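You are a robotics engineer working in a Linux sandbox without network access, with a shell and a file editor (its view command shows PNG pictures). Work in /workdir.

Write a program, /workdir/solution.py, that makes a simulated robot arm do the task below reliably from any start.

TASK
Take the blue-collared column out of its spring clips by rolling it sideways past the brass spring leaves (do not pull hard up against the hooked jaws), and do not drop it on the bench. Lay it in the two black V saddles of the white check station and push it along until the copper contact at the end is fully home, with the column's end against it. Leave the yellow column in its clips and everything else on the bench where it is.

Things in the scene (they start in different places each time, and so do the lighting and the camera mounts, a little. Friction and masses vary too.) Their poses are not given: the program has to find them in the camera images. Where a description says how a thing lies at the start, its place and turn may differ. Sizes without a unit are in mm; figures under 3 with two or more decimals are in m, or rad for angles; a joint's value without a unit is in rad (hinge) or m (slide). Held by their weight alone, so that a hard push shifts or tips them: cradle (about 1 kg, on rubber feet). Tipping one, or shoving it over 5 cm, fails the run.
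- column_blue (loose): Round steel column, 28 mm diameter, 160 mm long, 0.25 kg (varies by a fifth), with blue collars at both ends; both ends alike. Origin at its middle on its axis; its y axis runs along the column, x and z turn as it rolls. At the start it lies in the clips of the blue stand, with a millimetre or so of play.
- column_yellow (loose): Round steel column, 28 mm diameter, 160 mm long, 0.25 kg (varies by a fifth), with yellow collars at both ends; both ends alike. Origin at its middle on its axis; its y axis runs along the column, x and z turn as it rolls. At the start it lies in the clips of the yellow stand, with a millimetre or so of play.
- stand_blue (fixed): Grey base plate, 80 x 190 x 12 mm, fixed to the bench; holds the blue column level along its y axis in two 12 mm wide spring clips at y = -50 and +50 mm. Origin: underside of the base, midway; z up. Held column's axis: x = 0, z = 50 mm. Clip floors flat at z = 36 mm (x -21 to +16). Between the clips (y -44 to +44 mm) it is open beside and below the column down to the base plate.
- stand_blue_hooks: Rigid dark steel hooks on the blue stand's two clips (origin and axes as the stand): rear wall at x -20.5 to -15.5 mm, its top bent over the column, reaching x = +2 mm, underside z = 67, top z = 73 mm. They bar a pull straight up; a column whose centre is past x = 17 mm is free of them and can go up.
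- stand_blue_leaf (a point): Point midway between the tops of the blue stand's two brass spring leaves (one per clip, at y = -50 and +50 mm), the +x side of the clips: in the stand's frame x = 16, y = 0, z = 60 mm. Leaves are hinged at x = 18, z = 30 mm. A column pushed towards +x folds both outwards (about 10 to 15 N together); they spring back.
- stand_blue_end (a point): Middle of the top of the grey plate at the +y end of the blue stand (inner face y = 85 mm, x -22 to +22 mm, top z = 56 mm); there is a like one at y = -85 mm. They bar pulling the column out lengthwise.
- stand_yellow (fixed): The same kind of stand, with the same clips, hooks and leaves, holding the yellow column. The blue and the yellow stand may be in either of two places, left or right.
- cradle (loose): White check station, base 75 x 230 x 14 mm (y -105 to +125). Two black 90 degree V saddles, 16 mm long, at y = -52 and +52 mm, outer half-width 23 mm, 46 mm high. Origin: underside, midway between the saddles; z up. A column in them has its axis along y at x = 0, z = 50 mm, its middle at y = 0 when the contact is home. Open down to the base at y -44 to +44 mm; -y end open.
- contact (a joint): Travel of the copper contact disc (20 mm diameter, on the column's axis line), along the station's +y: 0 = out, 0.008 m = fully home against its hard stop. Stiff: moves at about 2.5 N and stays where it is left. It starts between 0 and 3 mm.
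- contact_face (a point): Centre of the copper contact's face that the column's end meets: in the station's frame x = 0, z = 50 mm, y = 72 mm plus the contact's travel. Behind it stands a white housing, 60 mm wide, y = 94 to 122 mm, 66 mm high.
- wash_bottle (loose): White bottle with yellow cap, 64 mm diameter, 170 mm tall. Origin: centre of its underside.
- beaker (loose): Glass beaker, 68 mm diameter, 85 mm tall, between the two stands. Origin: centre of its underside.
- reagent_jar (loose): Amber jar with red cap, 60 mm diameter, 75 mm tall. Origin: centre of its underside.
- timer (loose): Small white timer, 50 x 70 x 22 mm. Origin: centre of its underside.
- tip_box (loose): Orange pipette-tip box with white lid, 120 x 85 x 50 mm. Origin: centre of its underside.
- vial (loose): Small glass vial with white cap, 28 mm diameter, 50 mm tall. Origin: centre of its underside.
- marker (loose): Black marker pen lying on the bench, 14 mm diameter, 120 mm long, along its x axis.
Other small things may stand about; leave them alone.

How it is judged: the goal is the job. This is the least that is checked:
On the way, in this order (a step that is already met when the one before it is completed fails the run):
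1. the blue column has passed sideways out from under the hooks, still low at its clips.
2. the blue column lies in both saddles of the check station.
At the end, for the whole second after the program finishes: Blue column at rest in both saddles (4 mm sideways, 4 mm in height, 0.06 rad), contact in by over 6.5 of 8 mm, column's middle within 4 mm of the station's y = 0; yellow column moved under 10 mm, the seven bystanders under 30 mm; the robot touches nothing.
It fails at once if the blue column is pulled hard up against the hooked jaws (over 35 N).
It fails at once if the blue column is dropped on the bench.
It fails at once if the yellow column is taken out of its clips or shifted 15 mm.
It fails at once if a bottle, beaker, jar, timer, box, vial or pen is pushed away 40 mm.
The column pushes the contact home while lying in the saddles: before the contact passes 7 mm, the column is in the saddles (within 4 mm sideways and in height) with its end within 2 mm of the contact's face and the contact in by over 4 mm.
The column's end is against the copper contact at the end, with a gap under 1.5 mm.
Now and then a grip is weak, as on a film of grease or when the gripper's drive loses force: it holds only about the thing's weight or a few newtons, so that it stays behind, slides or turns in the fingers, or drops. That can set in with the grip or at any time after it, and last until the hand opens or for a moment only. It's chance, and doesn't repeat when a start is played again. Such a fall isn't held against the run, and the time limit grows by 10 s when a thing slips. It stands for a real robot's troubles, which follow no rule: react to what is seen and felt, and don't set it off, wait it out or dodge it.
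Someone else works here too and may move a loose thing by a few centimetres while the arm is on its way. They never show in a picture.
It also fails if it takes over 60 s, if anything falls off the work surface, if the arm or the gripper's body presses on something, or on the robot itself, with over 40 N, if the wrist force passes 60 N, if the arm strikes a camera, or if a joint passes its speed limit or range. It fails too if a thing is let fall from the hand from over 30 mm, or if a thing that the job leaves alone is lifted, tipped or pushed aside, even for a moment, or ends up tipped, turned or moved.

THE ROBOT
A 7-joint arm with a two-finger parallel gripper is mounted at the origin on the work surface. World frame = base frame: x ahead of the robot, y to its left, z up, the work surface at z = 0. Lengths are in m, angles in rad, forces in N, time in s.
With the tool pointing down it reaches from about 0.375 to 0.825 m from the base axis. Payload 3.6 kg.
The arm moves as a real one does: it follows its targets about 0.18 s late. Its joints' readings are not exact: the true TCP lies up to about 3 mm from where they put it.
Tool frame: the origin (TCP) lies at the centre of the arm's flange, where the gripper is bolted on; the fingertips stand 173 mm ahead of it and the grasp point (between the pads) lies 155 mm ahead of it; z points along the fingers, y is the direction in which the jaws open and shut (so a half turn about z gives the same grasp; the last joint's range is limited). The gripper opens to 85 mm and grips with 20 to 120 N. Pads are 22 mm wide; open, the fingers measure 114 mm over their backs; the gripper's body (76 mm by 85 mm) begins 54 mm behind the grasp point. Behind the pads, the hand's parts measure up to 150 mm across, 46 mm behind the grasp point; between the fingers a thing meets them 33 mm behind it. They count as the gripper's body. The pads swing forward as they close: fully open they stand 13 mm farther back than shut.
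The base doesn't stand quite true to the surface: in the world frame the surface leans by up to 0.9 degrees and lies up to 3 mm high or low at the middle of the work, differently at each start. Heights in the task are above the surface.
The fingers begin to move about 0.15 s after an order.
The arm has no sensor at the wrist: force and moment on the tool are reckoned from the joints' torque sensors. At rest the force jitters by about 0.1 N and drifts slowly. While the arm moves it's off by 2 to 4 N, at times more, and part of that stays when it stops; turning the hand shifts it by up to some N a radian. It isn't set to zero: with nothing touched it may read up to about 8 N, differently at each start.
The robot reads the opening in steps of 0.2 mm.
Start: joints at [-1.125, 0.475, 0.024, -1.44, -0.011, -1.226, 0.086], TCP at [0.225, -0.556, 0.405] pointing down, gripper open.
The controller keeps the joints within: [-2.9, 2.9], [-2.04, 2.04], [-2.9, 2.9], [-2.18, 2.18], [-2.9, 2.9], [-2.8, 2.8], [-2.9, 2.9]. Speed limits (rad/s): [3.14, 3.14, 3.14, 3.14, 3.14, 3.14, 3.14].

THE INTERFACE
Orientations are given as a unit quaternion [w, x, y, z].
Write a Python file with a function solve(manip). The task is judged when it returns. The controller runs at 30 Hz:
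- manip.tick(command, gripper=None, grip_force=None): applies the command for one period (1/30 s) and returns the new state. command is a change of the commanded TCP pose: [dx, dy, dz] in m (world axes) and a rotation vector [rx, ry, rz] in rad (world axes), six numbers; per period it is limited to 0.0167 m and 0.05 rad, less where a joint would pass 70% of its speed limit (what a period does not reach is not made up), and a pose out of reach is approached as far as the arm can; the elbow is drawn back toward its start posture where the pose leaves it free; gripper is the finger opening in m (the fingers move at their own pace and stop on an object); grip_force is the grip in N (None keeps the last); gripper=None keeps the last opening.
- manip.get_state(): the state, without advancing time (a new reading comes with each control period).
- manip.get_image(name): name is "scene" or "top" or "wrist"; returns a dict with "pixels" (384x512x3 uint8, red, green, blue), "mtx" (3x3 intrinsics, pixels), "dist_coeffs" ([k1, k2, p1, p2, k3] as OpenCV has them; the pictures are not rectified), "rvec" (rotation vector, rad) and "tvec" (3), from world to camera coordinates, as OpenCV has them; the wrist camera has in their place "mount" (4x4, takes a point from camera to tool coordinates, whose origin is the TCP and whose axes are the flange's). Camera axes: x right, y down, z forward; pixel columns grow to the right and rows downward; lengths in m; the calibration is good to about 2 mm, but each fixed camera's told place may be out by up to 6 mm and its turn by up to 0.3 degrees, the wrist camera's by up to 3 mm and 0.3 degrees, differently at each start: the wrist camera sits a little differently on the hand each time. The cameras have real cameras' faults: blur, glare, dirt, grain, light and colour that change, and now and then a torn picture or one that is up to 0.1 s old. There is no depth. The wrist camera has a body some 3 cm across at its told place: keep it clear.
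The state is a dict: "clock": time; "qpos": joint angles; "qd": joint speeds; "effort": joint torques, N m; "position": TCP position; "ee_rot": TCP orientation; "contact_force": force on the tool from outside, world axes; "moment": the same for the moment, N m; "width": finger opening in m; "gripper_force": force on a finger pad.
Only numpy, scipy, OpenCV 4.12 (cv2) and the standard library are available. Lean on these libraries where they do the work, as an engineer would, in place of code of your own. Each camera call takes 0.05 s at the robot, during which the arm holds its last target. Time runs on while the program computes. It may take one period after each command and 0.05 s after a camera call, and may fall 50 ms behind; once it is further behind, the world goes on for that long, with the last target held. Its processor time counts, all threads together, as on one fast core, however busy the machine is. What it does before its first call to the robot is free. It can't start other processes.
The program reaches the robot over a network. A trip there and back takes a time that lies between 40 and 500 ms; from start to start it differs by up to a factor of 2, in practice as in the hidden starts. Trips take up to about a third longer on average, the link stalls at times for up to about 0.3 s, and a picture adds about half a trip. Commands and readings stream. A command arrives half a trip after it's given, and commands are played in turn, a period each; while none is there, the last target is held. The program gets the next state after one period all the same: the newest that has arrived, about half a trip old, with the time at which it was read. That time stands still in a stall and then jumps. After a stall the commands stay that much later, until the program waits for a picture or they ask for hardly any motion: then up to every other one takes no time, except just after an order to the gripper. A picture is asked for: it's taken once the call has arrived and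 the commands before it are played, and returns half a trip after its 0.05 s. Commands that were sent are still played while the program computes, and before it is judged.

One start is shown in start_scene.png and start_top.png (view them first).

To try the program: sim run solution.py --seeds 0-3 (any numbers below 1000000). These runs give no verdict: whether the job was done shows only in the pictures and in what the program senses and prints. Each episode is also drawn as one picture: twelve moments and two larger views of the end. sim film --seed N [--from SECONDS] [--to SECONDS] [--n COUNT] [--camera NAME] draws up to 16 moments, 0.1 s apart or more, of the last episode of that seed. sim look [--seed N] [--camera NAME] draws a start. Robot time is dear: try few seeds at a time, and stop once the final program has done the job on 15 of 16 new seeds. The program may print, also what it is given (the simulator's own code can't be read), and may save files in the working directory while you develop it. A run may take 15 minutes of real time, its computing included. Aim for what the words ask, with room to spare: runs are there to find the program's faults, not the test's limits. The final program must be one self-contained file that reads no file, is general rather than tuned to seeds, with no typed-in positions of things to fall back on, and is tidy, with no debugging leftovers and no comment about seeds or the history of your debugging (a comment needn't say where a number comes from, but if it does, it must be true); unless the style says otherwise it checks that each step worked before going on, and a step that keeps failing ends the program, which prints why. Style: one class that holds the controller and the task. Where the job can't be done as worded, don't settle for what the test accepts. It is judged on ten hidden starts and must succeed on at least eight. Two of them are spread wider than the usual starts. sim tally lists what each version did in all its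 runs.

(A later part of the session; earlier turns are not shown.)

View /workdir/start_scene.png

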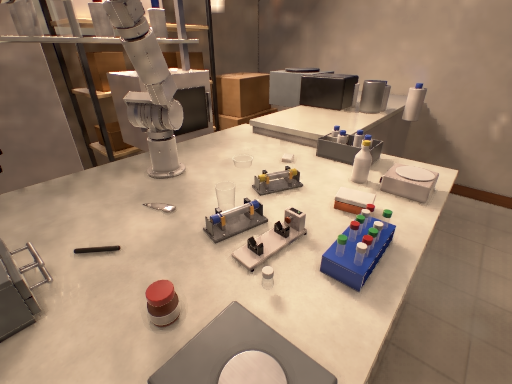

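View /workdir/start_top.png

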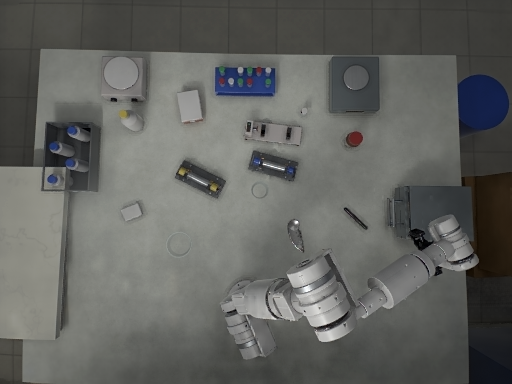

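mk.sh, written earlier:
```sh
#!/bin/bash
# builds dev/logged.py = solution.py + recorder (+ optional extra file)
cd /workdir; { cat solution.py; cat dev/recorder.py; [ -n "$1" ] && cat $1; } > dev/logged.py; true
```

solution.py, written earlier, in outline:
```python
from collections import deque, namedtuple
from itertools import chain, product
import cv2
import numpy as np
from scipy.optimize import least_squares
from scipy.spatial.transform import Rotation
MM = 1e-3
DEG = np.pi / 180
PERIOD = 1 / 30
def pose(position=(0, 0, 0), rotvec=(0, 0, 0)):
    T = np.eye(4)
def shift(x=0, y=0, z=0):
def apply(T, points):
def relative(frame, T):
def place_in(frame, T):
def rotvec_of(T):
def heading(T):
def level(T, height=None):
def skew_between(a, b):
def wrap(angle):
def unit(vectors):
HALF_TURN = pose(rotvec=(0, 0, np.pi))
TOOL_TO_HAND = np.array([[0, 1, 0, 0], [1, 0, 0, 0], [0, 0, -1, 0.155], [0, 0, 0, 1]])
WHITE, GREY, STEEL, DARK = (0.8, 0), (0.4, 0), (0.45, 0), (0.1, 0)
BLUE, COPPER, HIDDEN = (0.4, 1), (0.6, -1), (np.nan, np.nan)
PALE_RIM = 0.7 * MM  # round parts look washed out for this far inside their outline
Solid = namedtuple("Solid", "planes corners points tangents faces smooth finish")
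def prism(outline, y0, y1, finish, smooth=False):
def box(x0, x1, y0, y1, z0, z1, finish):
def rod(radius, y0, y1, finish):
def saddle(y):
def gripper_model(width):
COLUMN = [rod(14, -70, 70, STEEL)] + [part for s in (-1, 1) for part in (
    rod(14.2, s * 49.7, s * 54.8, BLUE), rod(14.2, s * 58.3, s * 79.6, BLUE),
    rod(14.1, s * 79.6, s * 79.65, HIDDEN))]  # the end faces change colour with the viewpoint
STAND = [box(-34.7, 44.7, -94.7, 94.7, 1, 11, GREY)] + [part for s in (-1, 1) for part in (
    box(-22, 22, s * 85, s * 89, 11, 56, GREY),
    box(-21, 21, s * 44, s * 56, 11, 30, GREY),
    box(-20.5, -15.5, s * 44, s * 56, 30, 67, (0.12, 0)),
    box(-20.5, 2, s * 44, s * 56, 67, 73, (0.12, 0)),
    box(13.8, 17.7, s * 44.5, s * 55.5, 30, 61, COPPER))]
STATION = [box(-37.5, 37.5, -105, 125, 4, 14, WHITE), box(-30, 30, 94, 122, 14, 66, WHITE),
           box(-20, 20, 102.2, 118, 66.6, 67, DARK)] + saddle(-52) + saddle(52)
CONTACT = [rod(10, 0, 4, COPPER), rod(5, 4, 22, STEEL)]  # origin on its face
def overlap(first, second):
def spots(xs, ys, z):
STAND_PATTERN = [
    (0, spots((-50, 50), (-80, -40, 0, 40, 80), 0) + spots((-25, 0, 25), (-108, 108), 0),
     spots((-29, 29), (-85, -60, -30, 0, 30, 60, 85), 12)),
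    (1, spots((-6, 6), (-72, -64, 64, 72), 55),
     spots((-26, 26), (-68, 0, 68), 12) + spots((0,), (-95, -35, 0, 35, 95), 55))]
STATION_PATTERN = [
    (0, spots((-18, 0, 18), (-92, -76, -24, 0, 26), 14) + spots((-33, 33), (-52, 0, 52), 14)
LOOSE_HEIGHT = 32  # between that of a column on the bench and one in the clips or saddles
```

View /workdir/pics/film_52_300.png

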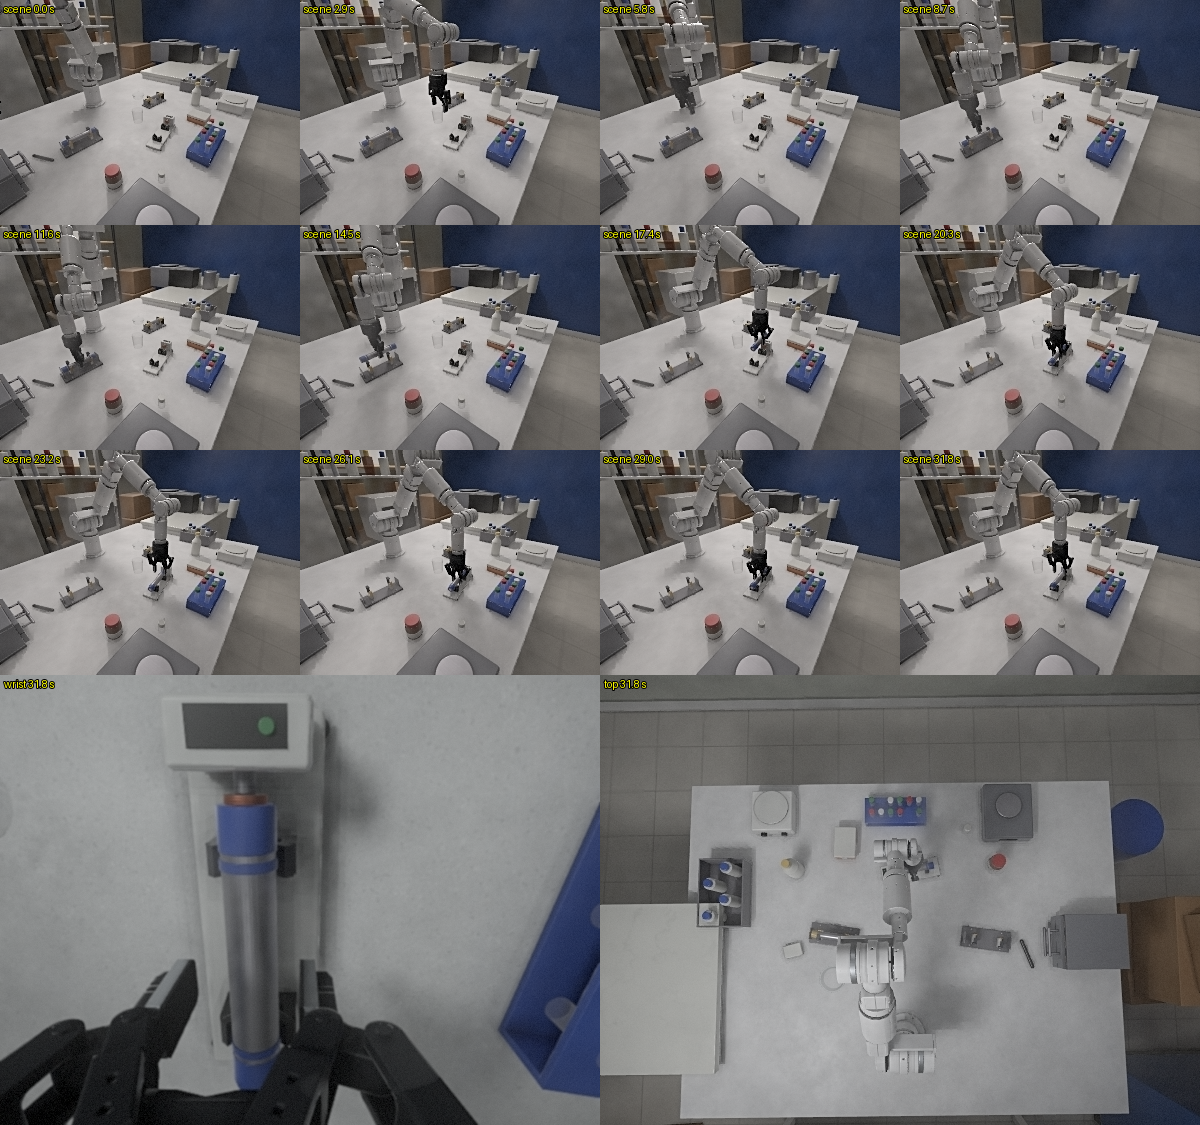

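```bash
cd /workdir && dev/mk.sh && sim run dev/logged.py --seeds 300 2>&1 | tail -30; f=$(ls -t data/run_*.pkl | head -1); python3 - $f <<'E'
import pickle,sys,numpy as np
sys.path[:0]=['dev','.']
from solution import *
ticks,pics=pickle.load(open(sys.argv[1],'rb'))
stand=[p[4]['stand'] for p in pics if p[4]['stand'] is not None][-1]
F0=None
for i,(c,k,s,T) in enumerate(ticks):
    H=pose(s['position'],Rotation.from_quat(s['ee_rot'],scalar_first=True).as_rotvec())@TOOL_TO_HAND
    if 8.5<s['clock']<15.5 and i%4==0 or (s['clock']>19 and i%8==0):
        print(round(s['clock'],2),place_in(stand,H).round(1),place_in(stand,T).round(1),(np.array(s['contact_force'])@stand[:3,:3]).round(1),round(s['width']*1e3,1))
E
```

```text
seed 300: ran (31.37 s, 0.68 s of it while the program computed)
  peaks (forces smoothed over 0.04 s; joint_speed as a share of its limit): {'wrist_N': 27.75, 'joint_speed': 0.22}; upsets: ['cradle was moved 15 mm at 2.8 s']
  printed:
      4.1 s  DBG station fit 0.88
      6.7 s  DBG stand fit 0.86 0.82
      6.7 s  DBG stand fit 0.44 0.64
      6.8 s  DBG grasp 0 True 0
      8.2 s  DBG pick fit 0.78 [-0.9 -1.   0.1] err [ 0.7 -0.2 -0. ]
     10.9 s  DBG held fit 0.74 [ 1.1 -1.2  0.1] [-0.1 -0.1 -0.3] w 0.0263 58.8
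     12.8 s  DBG held fit 0.80 [ 0.4 -1.4  1.6] [ 0.1 -0.1 -0.2] w 0.0265 58.6
     12.8 s  DBG unclip [21.5 -5.7 50.6] [-11.9   3.8   6. ]
     17.1 s  DBG held fit 0.70 [ 1.2 -0.8  3.2] [ 0.3 -0.1  0. ] w 0.0265 59.1
     17.1 s  DBG station fit 0.82 [ 0.3 -0.7  0.8] [ 0. -0.  0.]
     18.3 s  DBG held fit 0.87 [ 1.7 -0.2  4.6] [ 0.5 -0.1  0.1] w 0.0265 59.1
     18.3 s  DBG station fit 0.84 [-0.9 -0.3  0.4] [ 0.1  0.  -0.3]
     21.3 s  DBG lower [  0.2 -14.2   0.5] 9.3
     23.1 s  DBG station fit 0.86 [ 0.2 -0.1 -0.2] [0.  0.  0.2]
     23.1 s  DBG seat fit 0.83 0.77 [ -0.1 -14.1  50. ] travel 1.7
     28.5 s  DBG pushed [-0.1 -7.8  4.9] [-0.1  0.5 -0.1]
     29.9 s  DBG station fit 0.86 [0.7 1.3 0.3] [ 0.   0.  -0.1]
     29.9 s  DBG seat fit 0.82 0.82 [-0.2  0.3 49.8] travel 7.9
     29.9 s  done: the contact is in by 7.9 mm, the column is [-0.2  0.3 -0.2] mm from its seat
    /workdir/data/run_21795388.pkl trip 0.044
seed 300 drawn, picture: /workdir/pics/film_53_300.png
1 run
8.55 [  1.9   0.8 115.6] [  1.    1.  107.6] [-2.8  1.9  0.2] 45.9
8.68 [  1.9   0.7 111.1] [ 0.8  0.8 99. ] [-1.   2.2  0.6] 45.9
8.82 [  1.6   0.7 103.3] [ 0.7  0.7 88.9] [-3.   0.7  2. ] 45.9
8.95 [ 1.4  0.6 94.7] [ 0.5  0.5 78.3] [-2.4  0.5 -0.8] 45.9
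9.08 [ 1.1  0.5 84.5] [ 0.3  0.3 68.2] [-2.1  1.4  2. ] 45.9
9.22 [ 1.   0.3 73.7] [ 0.2  0.2 59.5] [-0.1  3.   2.3] 45.9
9.35 [ 0.8  0.2 64.9] [ 0.1  0.1 53.2] [-1.9  0.6 -0.5] 45.9
9.49 [ 0.6  0.  56.9] [ 0.   0.  50.1] [-2.8  1.8  0.1] 45.9
9.62 [ 0.4 -0.1 52.4] [ 0.  0. 50.] [-1.5  1.2 -0. ] 45.9
9.75 [ 0.5 -0.1 50.6] [ 0.  0. 50.] [-2.9  1.2 -0.9] 45.9
9.88 [ 0.4 -0.1 50.1] [ 0.  0. 50.] [-3.1  1.1 -1.1] 45.9
10.02 [ 0.2  0.  49.9] [ 0.  0. 50.] [-3.   0.8 -1.4] 45.9
10.15 [ 0.   0.2 49.8] [ 0.  0. 50.] [-2.5  0.6 -1.1] 36.5
10.28 [-0.9  0.6 49.9] [ 0.  0. 50.] [-2.1  0.1  4.9] 26.3
10.42 [-0.9  0.6 49.9] [ 0.  0. 50.] [-2.5  0.3  3.6] 26.3
10.56 [-0.9  0.6 49.9] [ 0.  0. 50.] [-2.6  0.4  6.5] 26.3
10.68 [-0.9  0.6 49.9] [ 0.  0. 50.] [-2.8  0.3  6.2] 26.3
10.97 [-0.9  0.6 49.9] [ 2.  0. 50.] [-3.   0.5  6.3] 26.3
11.12 [-0.7  0.5 49.8] [ 6.  0. 50.] [-6.9  2.8 10.5] 26.3
11.25 [ 1.4 -0.4 49.8] [10.  0. 50.] [-6.9  3.  12.8] 26.3
11.38 [ 3.3 -1.5 49.8] [14.  0. 50.] [-7.3  4.1 15.4] 26.3
11.51 [ 5.6 -2.8 49.8] [17.7  0.  50. ] [-11.    4.9  14.6] 26.3
11.64 [ 7.4 -3.6 49.8] [20.9  0.  50. ] [-14.1   7.4  18.8] 26.3
11.78 [ 9.6 -3.6 49.8] [23.7  0.  50. ] [-18.8   7.8  21. ] 26.3
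11.92 [12.1 -3.6 49.8] [25.9  0.  50. ] [-19.3   7.2  23.8] 26.3
12.05 [14.7 -3.7 49.7] [27.5  0.  50. ] [-17.5   6.5  19.7] 26.3
12.18 [16.9 -4.1 49.3] [28.4  0.  50. ] [-15.6   2.3   8.2] 26.3
12.31 [19.  -4.3 49. ] [29.  0. 50.] [-14.    1.7   5.5] 26.5
12.44 [20.1 -4.3 48.9] [29.1  0.  50. ] [-12.6   1.    5.7] 26.5
12.58 [20.8 -4.3 49. ] [29.1  0.  50. ] [-12.6   0.8   6.1] 26.5
12.87 [21.1 -4.3 49. ] [29.1  0.  50. ] [-12.1   2.4   6.1] 26.5
13.0 [21.  -4.3 49. ] [29.1  0.  51.8] [-12.2   2.5   5.9] 26.5
13.12 [20.9 -4.3 49.2] [29.1  0.  56.3] [-11.2   2.    5.2] 26.5
13.27 [20.4 -4.2 50.4] [29.1  0.  62.4] [-9.3  0.4  2.4] 26.5
13.39 [20.2 -3.3 53.9] [29.1  0.  68.8] [-11.2   1.4  -0.7] 26.5
13.53 [22.4 -1.8 59.8] [29.1  0.1 74.2] [-8.7  1.   0.5] 26.5
13.66 [25.9 -1.7 67.6] [29.1  0.1 77.5] [-4.7  0.9  0.3] 26.5
13.79 [29.8 -0.6 73.5] [29.1  0.1 80.5] [-2.9  1.7 -3.7] 26.5
13.93 [31.   2.3 77.7] [29.1  0.1 95.6] [-3.3  1.1 -3.1] 26.5
14.06 [31.1  2.6 87.2] [ 29.1   0.2 113.9] [-1.6  2.  -2.2] 26.5
14.2 [ 30.8   1.3 104.5] [ 29.1   0.2 122.8] [-2.6  2.3 -3. ] 26.5
14.32 [ 31.    1.2 116.8] [ 30.2   1.9 122.8] [-1.1  0.2 -2.4] 26.5
14.46 [ 30.5   1.3 121.3] [ 34.7   9.4 122.7] [-2.7  2.2 -3.2] 26.5
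14.6 [ 30.8   2.4 122.4] [ 42.4  21.9 122.7] [-2.4  0.7 -2.5] 26.5
14.73 [ 36.3  12.1 122.6] [ 52.7  38.9 122.6] [-3.1  1.  -4.2] 26.5
14.87 [ 47.1  29.  122.5] [ 65.3  59.6 122.6] [-1.8  1.1 -2.7] 26.5
15.0 [ 59.1  47.7 123.1] [ 79.6  83.2 122.5] [-3.2  0.8 -2.9] 26.5
15.12 [ 72.3  68.6 124.6] [ 95.3 109.  122.4] [-1.7 -0.1 -2.5] 26.5
15.26 [ 87.4  93.  125.4] [111.9 136.2 122.3] [-2.   3.5 -1.5] 26.5
15.39 [103.4 119.2 125.5] [128.9 164.2 122.2] [-2.8 -0.4 -2.2] 26.5
19.07 [235.1 298.3  82.1] [235.5 302.6  78.9] [-4.9  3.9 -1.9] 26.5
19.34 [236.5 305.2  77.7] [235.5 302.5  70.9] [-3.1  0.7 -2.7] 26.5
19.61 [237.4 303.5  69.7] [235.6 302.5  61.7] [-2.8  1.4 -3.4] 26.5
19.88 [236.4 302.3  60.3] [235.6 302.5  54.5] [-1.5  1.2 -1.8] 26.5
20.15 [236.1 302.2  53.7] [235.6 302.5  51.9] [-2.4  2.5 -0.9] 26.5
20.42 [236.1 302.4  52. ] [235.6 302.5  51.9] [-2.   0.8 -2.2] 26.5
20.68 [235.9 302.4  51.7] [235.6 302.5  50.2] [-2.4  0.3 -1.9] 26.5
20.95 [236.2 302.4  49.3] [235.6 302.5  47.4] [-1.5 -0.  -0.7] 26.5
21.22 [235.9 302.3  48.5] [235.6 302.5  47.4] [-1.9 -0.2  7. ] 26.5
21.48 [235.9 302.3  48.5] [235.6 302.5  47.4] [-1.9  0.8  8. ] 26.5
21.74 [235.8 302.4  47.3] [235.6 302.5  49.6] [-1.   2.3  1.5] 45.9
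22.01 [233.1 302.1  51.3] [235.6 302.6  81.7] [-2.7  1.7  0.1] 45.9
22.27 [236.3 302.3  85.7] [234.6 306.2  97.6] [-3.   1.4  0.1] 45.9
22.54 [235.4 306.4  98. ] [229.5 325.8  97.5] [-3.5 -2.1  0.3] 45.9
22.82 [230.5 328.3  97.6] [229.5 325.8  97.5] [-0.5  1.3  0.9] 45.9
23.31 [229.8 326.7  97.4] [229.8 324.4  95.2] [-2.   2.2 -1.7] 45.9
23.57 [231.7 323.1  95.6] [232.  316.5  80.9] [-1.1  1.  -0.3] 45.9
23.84 [233.3 314.4  78.2] [234.7 306.8  63.8] [-3.4  1.2  0.4] 45.9
24.12 [235.4 305.4  61.3] [236.  302.2  55.4] [-0.1  1.5 -0.2] 45.9
24.38 [236.5 299.6  55.9] [236.  302.2  55.4] [-3.3  2.9  0.4] 45.9
24.64 [236.6 299.3  55.5] [236.  302.2  55.4] [-4.   2.2  1.2] 45.9
24.91 [236.3 302.7  55.3] [236.  302.2  55.4] [-1.8  2.  -0.8] 45.9
25.18 [236.2 305.3  55.3] [236.  302.2  55.4] [-2.3  1.5  0.4] 45.9
25.45 [236.2 303.7  55.3] [236.  302.2  55.4] [-3.9  1.6  0.3] 45.9
25.71 [236.2 302.1  55.3] [236.  302.2  55.4] [-1.7  1.6 -0.3] 41.3
25.98 [236.1 301.9  55.4] [236.  302.2  55.4] [-1.8  1.4  3. ] 27.1
26.24 [236.1 301.9  55.4] [235.1 305.3  55.7] [-2.2  1.6  3. ] 27.1
26.51 [236.1 302.   55.4] [234.2 308.3  55.9] [-2.1 -0.1  2.3] 27.1
26.78 [235.3 304.2  55.3] [233.3 311.4  56.2] [-2.3 -2.5  7.6] 27.1
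27.05 [235.  304.9  55.3] [232.3 314.4  56.2] [-0.6 -2.   8.3] 27.1
27.31 [234.  308.   55.3] [231.4 317.5  56.2] [-1.4 -1.6  9.6] 27.1
27.57 [233.3 310.1  55.3] [230.5 320.5  56.2] [ 0.5 -3.8  8.6] 27.1
27.85 [232.4 312.7  55.3] [229.8 323.   56.2] [ 0.8 -5.7 10.1] 27.1
28.11 [231.8 314.6  55.3] [229.6 324.3  56.2] [-0.1 -5.5  8.4] 27.1
28.38 [231.4 315.8  55.3] [229.4 325.3  56.1] [-0.7 -6.3  8.1] 27.1
28.65 [231.2 316.6  55.2] [229.2 325.9  56.1] [-0.1 -4.8  8.1] 27.1
28.91 [228.2 330.3  53.6] [229.2 325.9  56.8] [-2.8  3.2  1.9] 45.9
29.18 [227.5 326.5  61.2] [229.2 325.9  88. ] [-3.4  1.6 -1.9] 45.9
29.44 [229.3 325.6  91. ] [229.7 325.7  97.4] [-1.3  2.   1. ] 45.9
29.72 [229.7 326.4  96.7] [229.7 325.7  97.4] [-1.   1.7  0.2] 45.9
```

```bash
cd /workdir && sim run solution.py --seeds 304-307 2>&1 && sim run solution.py --seeds 308-311 2>&1
```

```text
seed 304: ran (29.88 s, 0.72 s of it while the program computed)
  peaks (forces smoothed over 0.04 s; joint_speed as a share of its limit): {'wrist_N': 19.77, 'joint_speed': 0.21}
  printed:
     28.5 s  done: the contact is in by 8.0 mm, the column is [ 0.   0.4 -0.2] mm from its seat
seed 305: ran (36.79 s, 0.8 s of it while the program computed)
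  peaks (forces smoothed over 0.04 s; joint_speed as a share of its limit): {'wrist_N': 17.48, 'joint_speed': 0.25}; upsets: ['cradle was moved 32 mm at 2.1 s']
  printed:
     35.4 s  done: the contact is in by 7.7 mm, the column is [-0.1  0.1 -0.3] mm from its seat
seed 306: ran (31.78 s, 1.12 s of it while the program computed)
  peaks (forces smoothed over 0.04 s; joint_speed as a share of its limit): {'wrist_N': 16.74, 'joint_speed': 0.31}; upsets: ['cradle was moved 31 mm at 2.8 s']
  printed:
     30.2 s  done: the contact is in by 8.3 mm, the column is [-0.1  0.4 -0.2] mm from its seat
seed 307: ran (33.14 s, 0.72 s of it while the program computed)
  peaks (forces smoothed over 0.04 s; joint_speed as a share of its limit): {'wrist_N': 17.04, 'joint_speed': 0.19}
  printed:
     31.7 s  done: the contact is in by 7.7 mm, the column is [-0.1  0.1 -0.3] mm from its seat
seed 304 drawn, picture: /workdir/pics/film_57_304.png
seed 305 drawn, picture: /workdir/pics/film_57_305.png
seed 306 drawn, picture: /workdir/pics/film_57_306.png
seed 307 drawn, picture: /workdir/pics/film_57_307.png
4 run
seed 308: ran (30.17 s, 0.69 s of it while the program computed)
  peaks (forces smoothed over 0.04 s; joint_speed as a share of its limit): {'wrist_N': 13.98, 'joint_speed': 0.21}; upsets: ['cradle was moved 21 mm at 2.6 s']
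  printed:
     28.8 s  done: the contact is in by 8.1 mm, the column is [-0.1  0.3 -0.1] mm from its seat
seed 309: ran (31.33 s, 0.93 s of it while the program computed)
  peaks (forces smoothed over 0.04 s; joint_speed as a share of its limit): {'wrist_N': 16.69, 'joint_speed': 0.21}
  printed:
     29.8 s  done: the contact is in by 7.9 mm, the column is [-0.2 -0.1 -0.3] mm from its seat
seed 310: ran (35.08 s, 1.01 s of it while the program computed)
  peaks (forces smoothed over 0.04 s; joint_speed as a share of its limit): {'wrist_N': 12.06, 'joint_speed': 0.17}
  printed:
     33.7 s  done: the contact is in by 7.7 mm, the column is [-0.   0.2 -0. ] mm from its seat
seed 311: ran (33.52 s, 0.66 s of it while the program computed)
  peaks (forces smoothed over 0.04 s; joint_speed as a share of its limit): {'wrist_N': 26.69, 'joint_speed': 0.22}
  printed:
     32.1 s  done: the contact is in by 7.6 mm, the column is [-0.1  0.3 -0. ] mm from its seat
seed 308 drawn, picture: /workdir/pics/film_61_308.png
seed 309 drawn, picture: /workdir/pics/film_61_309.png
seed 310 drawn, picture: /workdir/pics/film_61_310.png
seed 311 drawn, picture: /workdir/pics/film_61_311.png
4 run
```

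```bash
cd /workdir && sim run solution.py --seeds 312-315 2>&1; sim tally | tail -6; python3 - <<'E'
import cv2,glob,numpy as np
t=[]
for s in range(300,316):
    f=sorted(glob.glob(f'/workdir/pics/film_*_{s}.png'))[0]
    im=cv2.imread(f)[675:,:600][:,100:400].copy()
    cv2.putText(im,str(s),(5,30),0,.8,(0,0,255),2); t.append(im)
cv2.imwrite('/tmp/ends.png',np.vstack([np.hstack(t[i:i+6]+[t[0]*0]*(6-len(t[i:i+6]))) for i in range(0,16,6)]))
E
```

View /tmp/ends.png

```text
seed 312: ran (32.92 s, 0.68 s of it while the program computed)
  peaks (forces smoothed over 0.04 s; joint_speed as a share of its limit): {'wrist_N': 17.78, 'joint_speed': 0.28}; upsets: ['cradle was moved 31 mm at 3.2 s']
  printed:
     31.5 s  done: the contact is in by 7.6 mm, the column is [-0.   0.2 -0.1] mm from its seat
seed 313: ran (32.57 s, 0.72 s of it while the program computed)
  peaks (forces smoothed over 0.04 s; joint_speed as a share of its limit): {'wrist_N': 15.72, 'joint_speed': 0.29}; upsets: ['cradle was moved 16 mm at 2.6 s']
  printed:
     31.1 s  done: the contact is in by 7.9 mm, the column is [-0.1  0.2  0.1] mm from its seat
seed 314: ran (37.03 s, 0.95 s of it while the program computed)
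  peaks (forces smoothed over 0.04 s; joint_speed as a share of its limit): {'wrist_N': 14.08, 'joint_speed': 0.28}; upsets: ['cradle was moved 18 mm at 2.6 s']
  printed:
     35.6 s  done: the contact is in by 8.2 mm, the column is [-0.1  0.3 -0.1] mm from its seat
seed 315: ran (33.77 s, 0.68 s of it while the program computed)
  peaks (forces smoothed over 0.04 s; joint_speed as a share of its limit): {'wrist_N': 13.54, 'joint_speed': 0.24}
  printed:
     32.3 s  done: the contact is in by 7.6 mm, the column is [-0.   0.1 -0.2] mm from its seat
seed 312 drawn, picture: /workdir/pics/film_65_312.png
seed 313 drawn, picture: /workdir/pics/film_65_313.png
seed 314 drawn, picture: /workdir/pics/film_65_314.png
seed 315 drawn, picture: /workdir/pics/film_65_315.png
4 run
version 9, dev/logged.py: 8 runs, on seeds 203,206-212; peak wrist force 38 N, highest fall 81 mm, largest shift of a thing to be left alone 32 mm
version 10, dev/logged.py: 6 runs, on seeds 220-225; peak wrist force 21 N, highest fall 86 mm, largest shift of a thing to be left alone 0 mm
version 11, dev/logged.py: 1 runs, on seeds 220; peak wrist force 18 N, highest fall 67 mm, largest shift of a thing to be left alone 0 mm
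version 12, dev/logged.py: 3 runs, on seeds 203,209,211; peak wrist force 33 N, highest fall 38 mm, largest shift of a thing to be left alone 27 mm
version 13, solution.py as it stands: 16 runs, on seeds 300-315; peak wrist force 28 N, highest fall 0 mm, largest shift of a thing to be left alone 0 mm
version 14, dev/logged.py: 1 runs, on seeds 300; peak wrist force 28 N, highest fall 0 mm, largest shift of a thing to be left alone 0 mm
```

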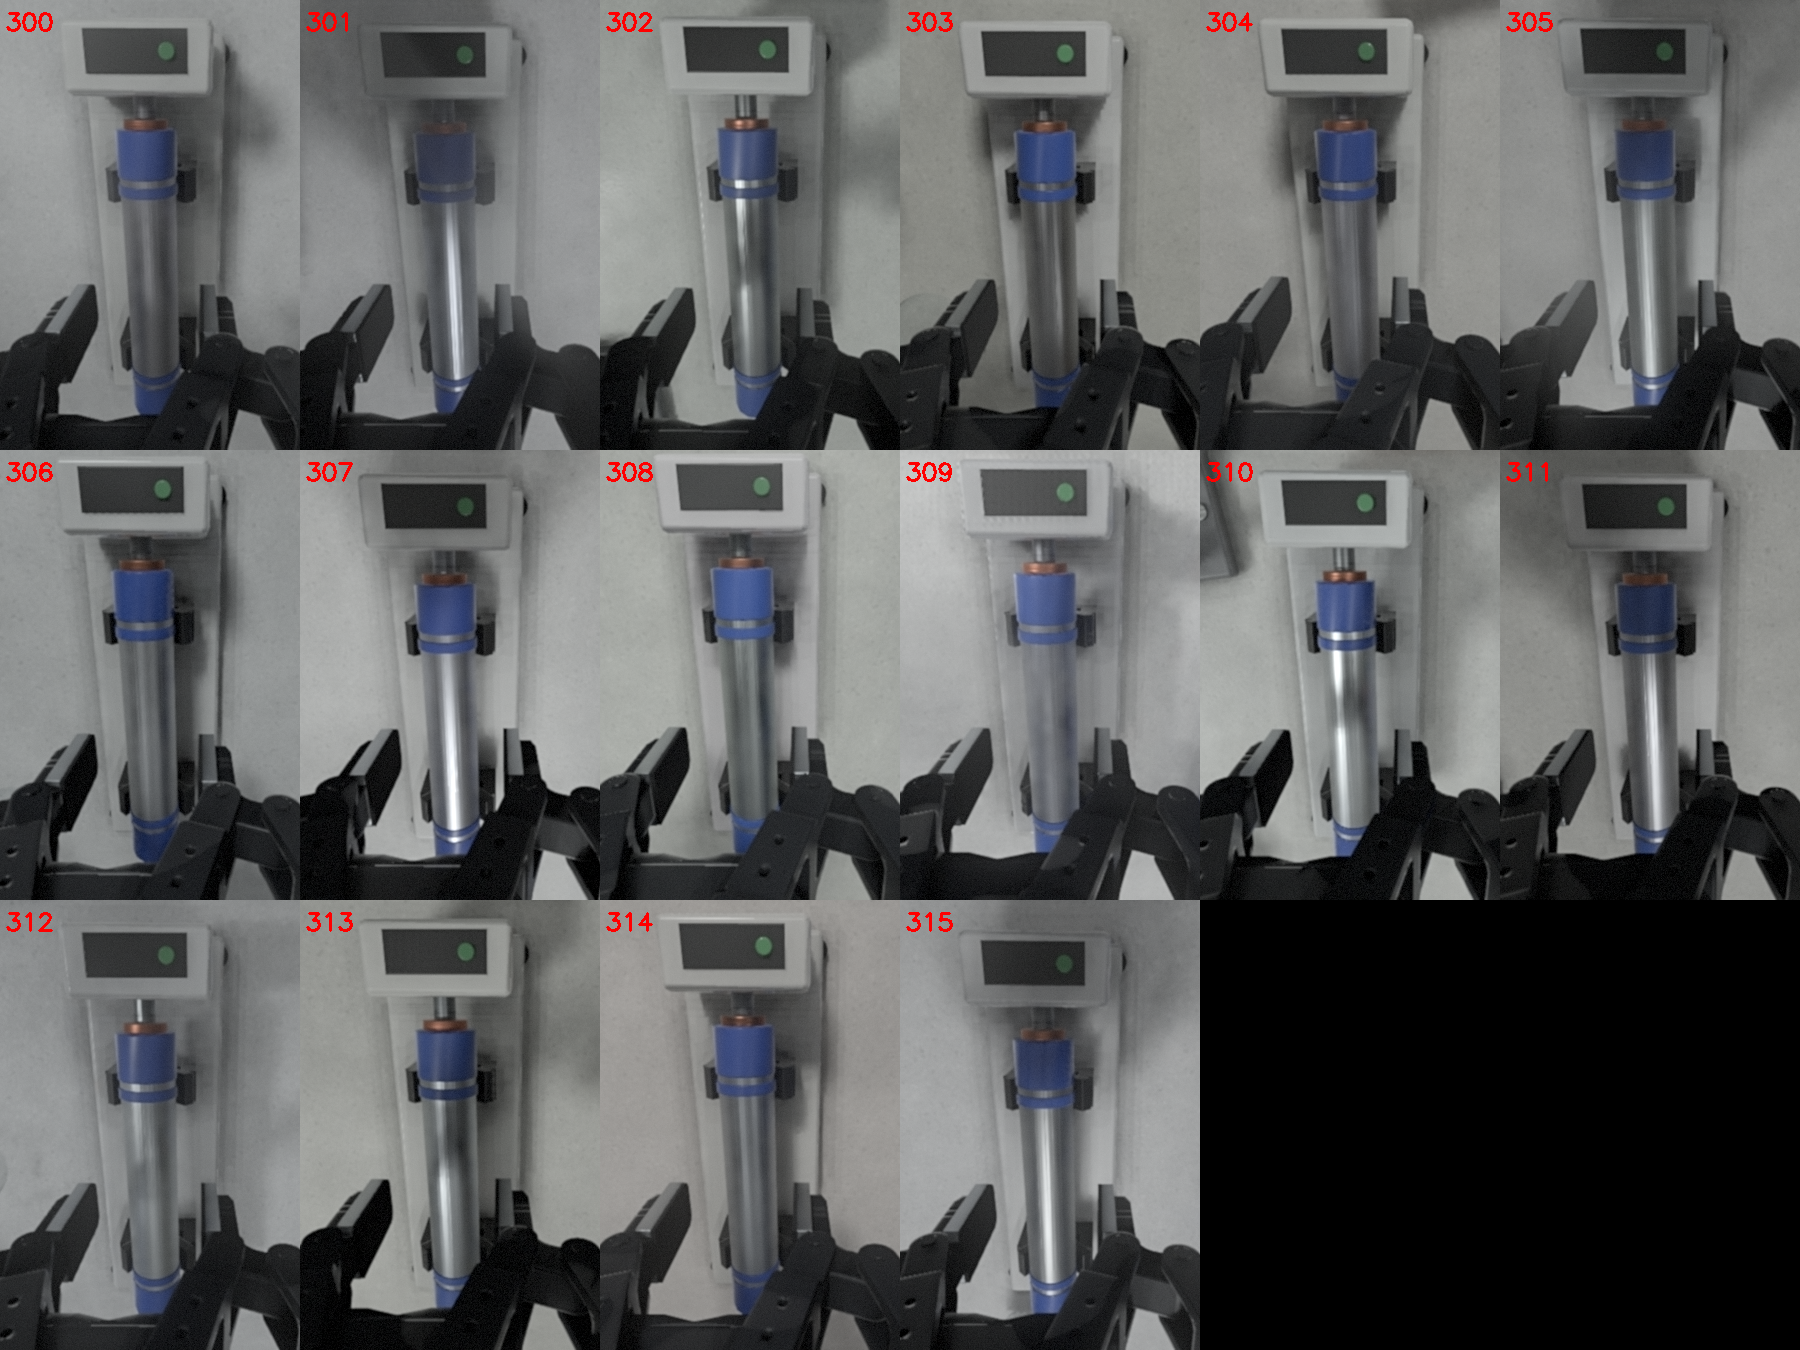

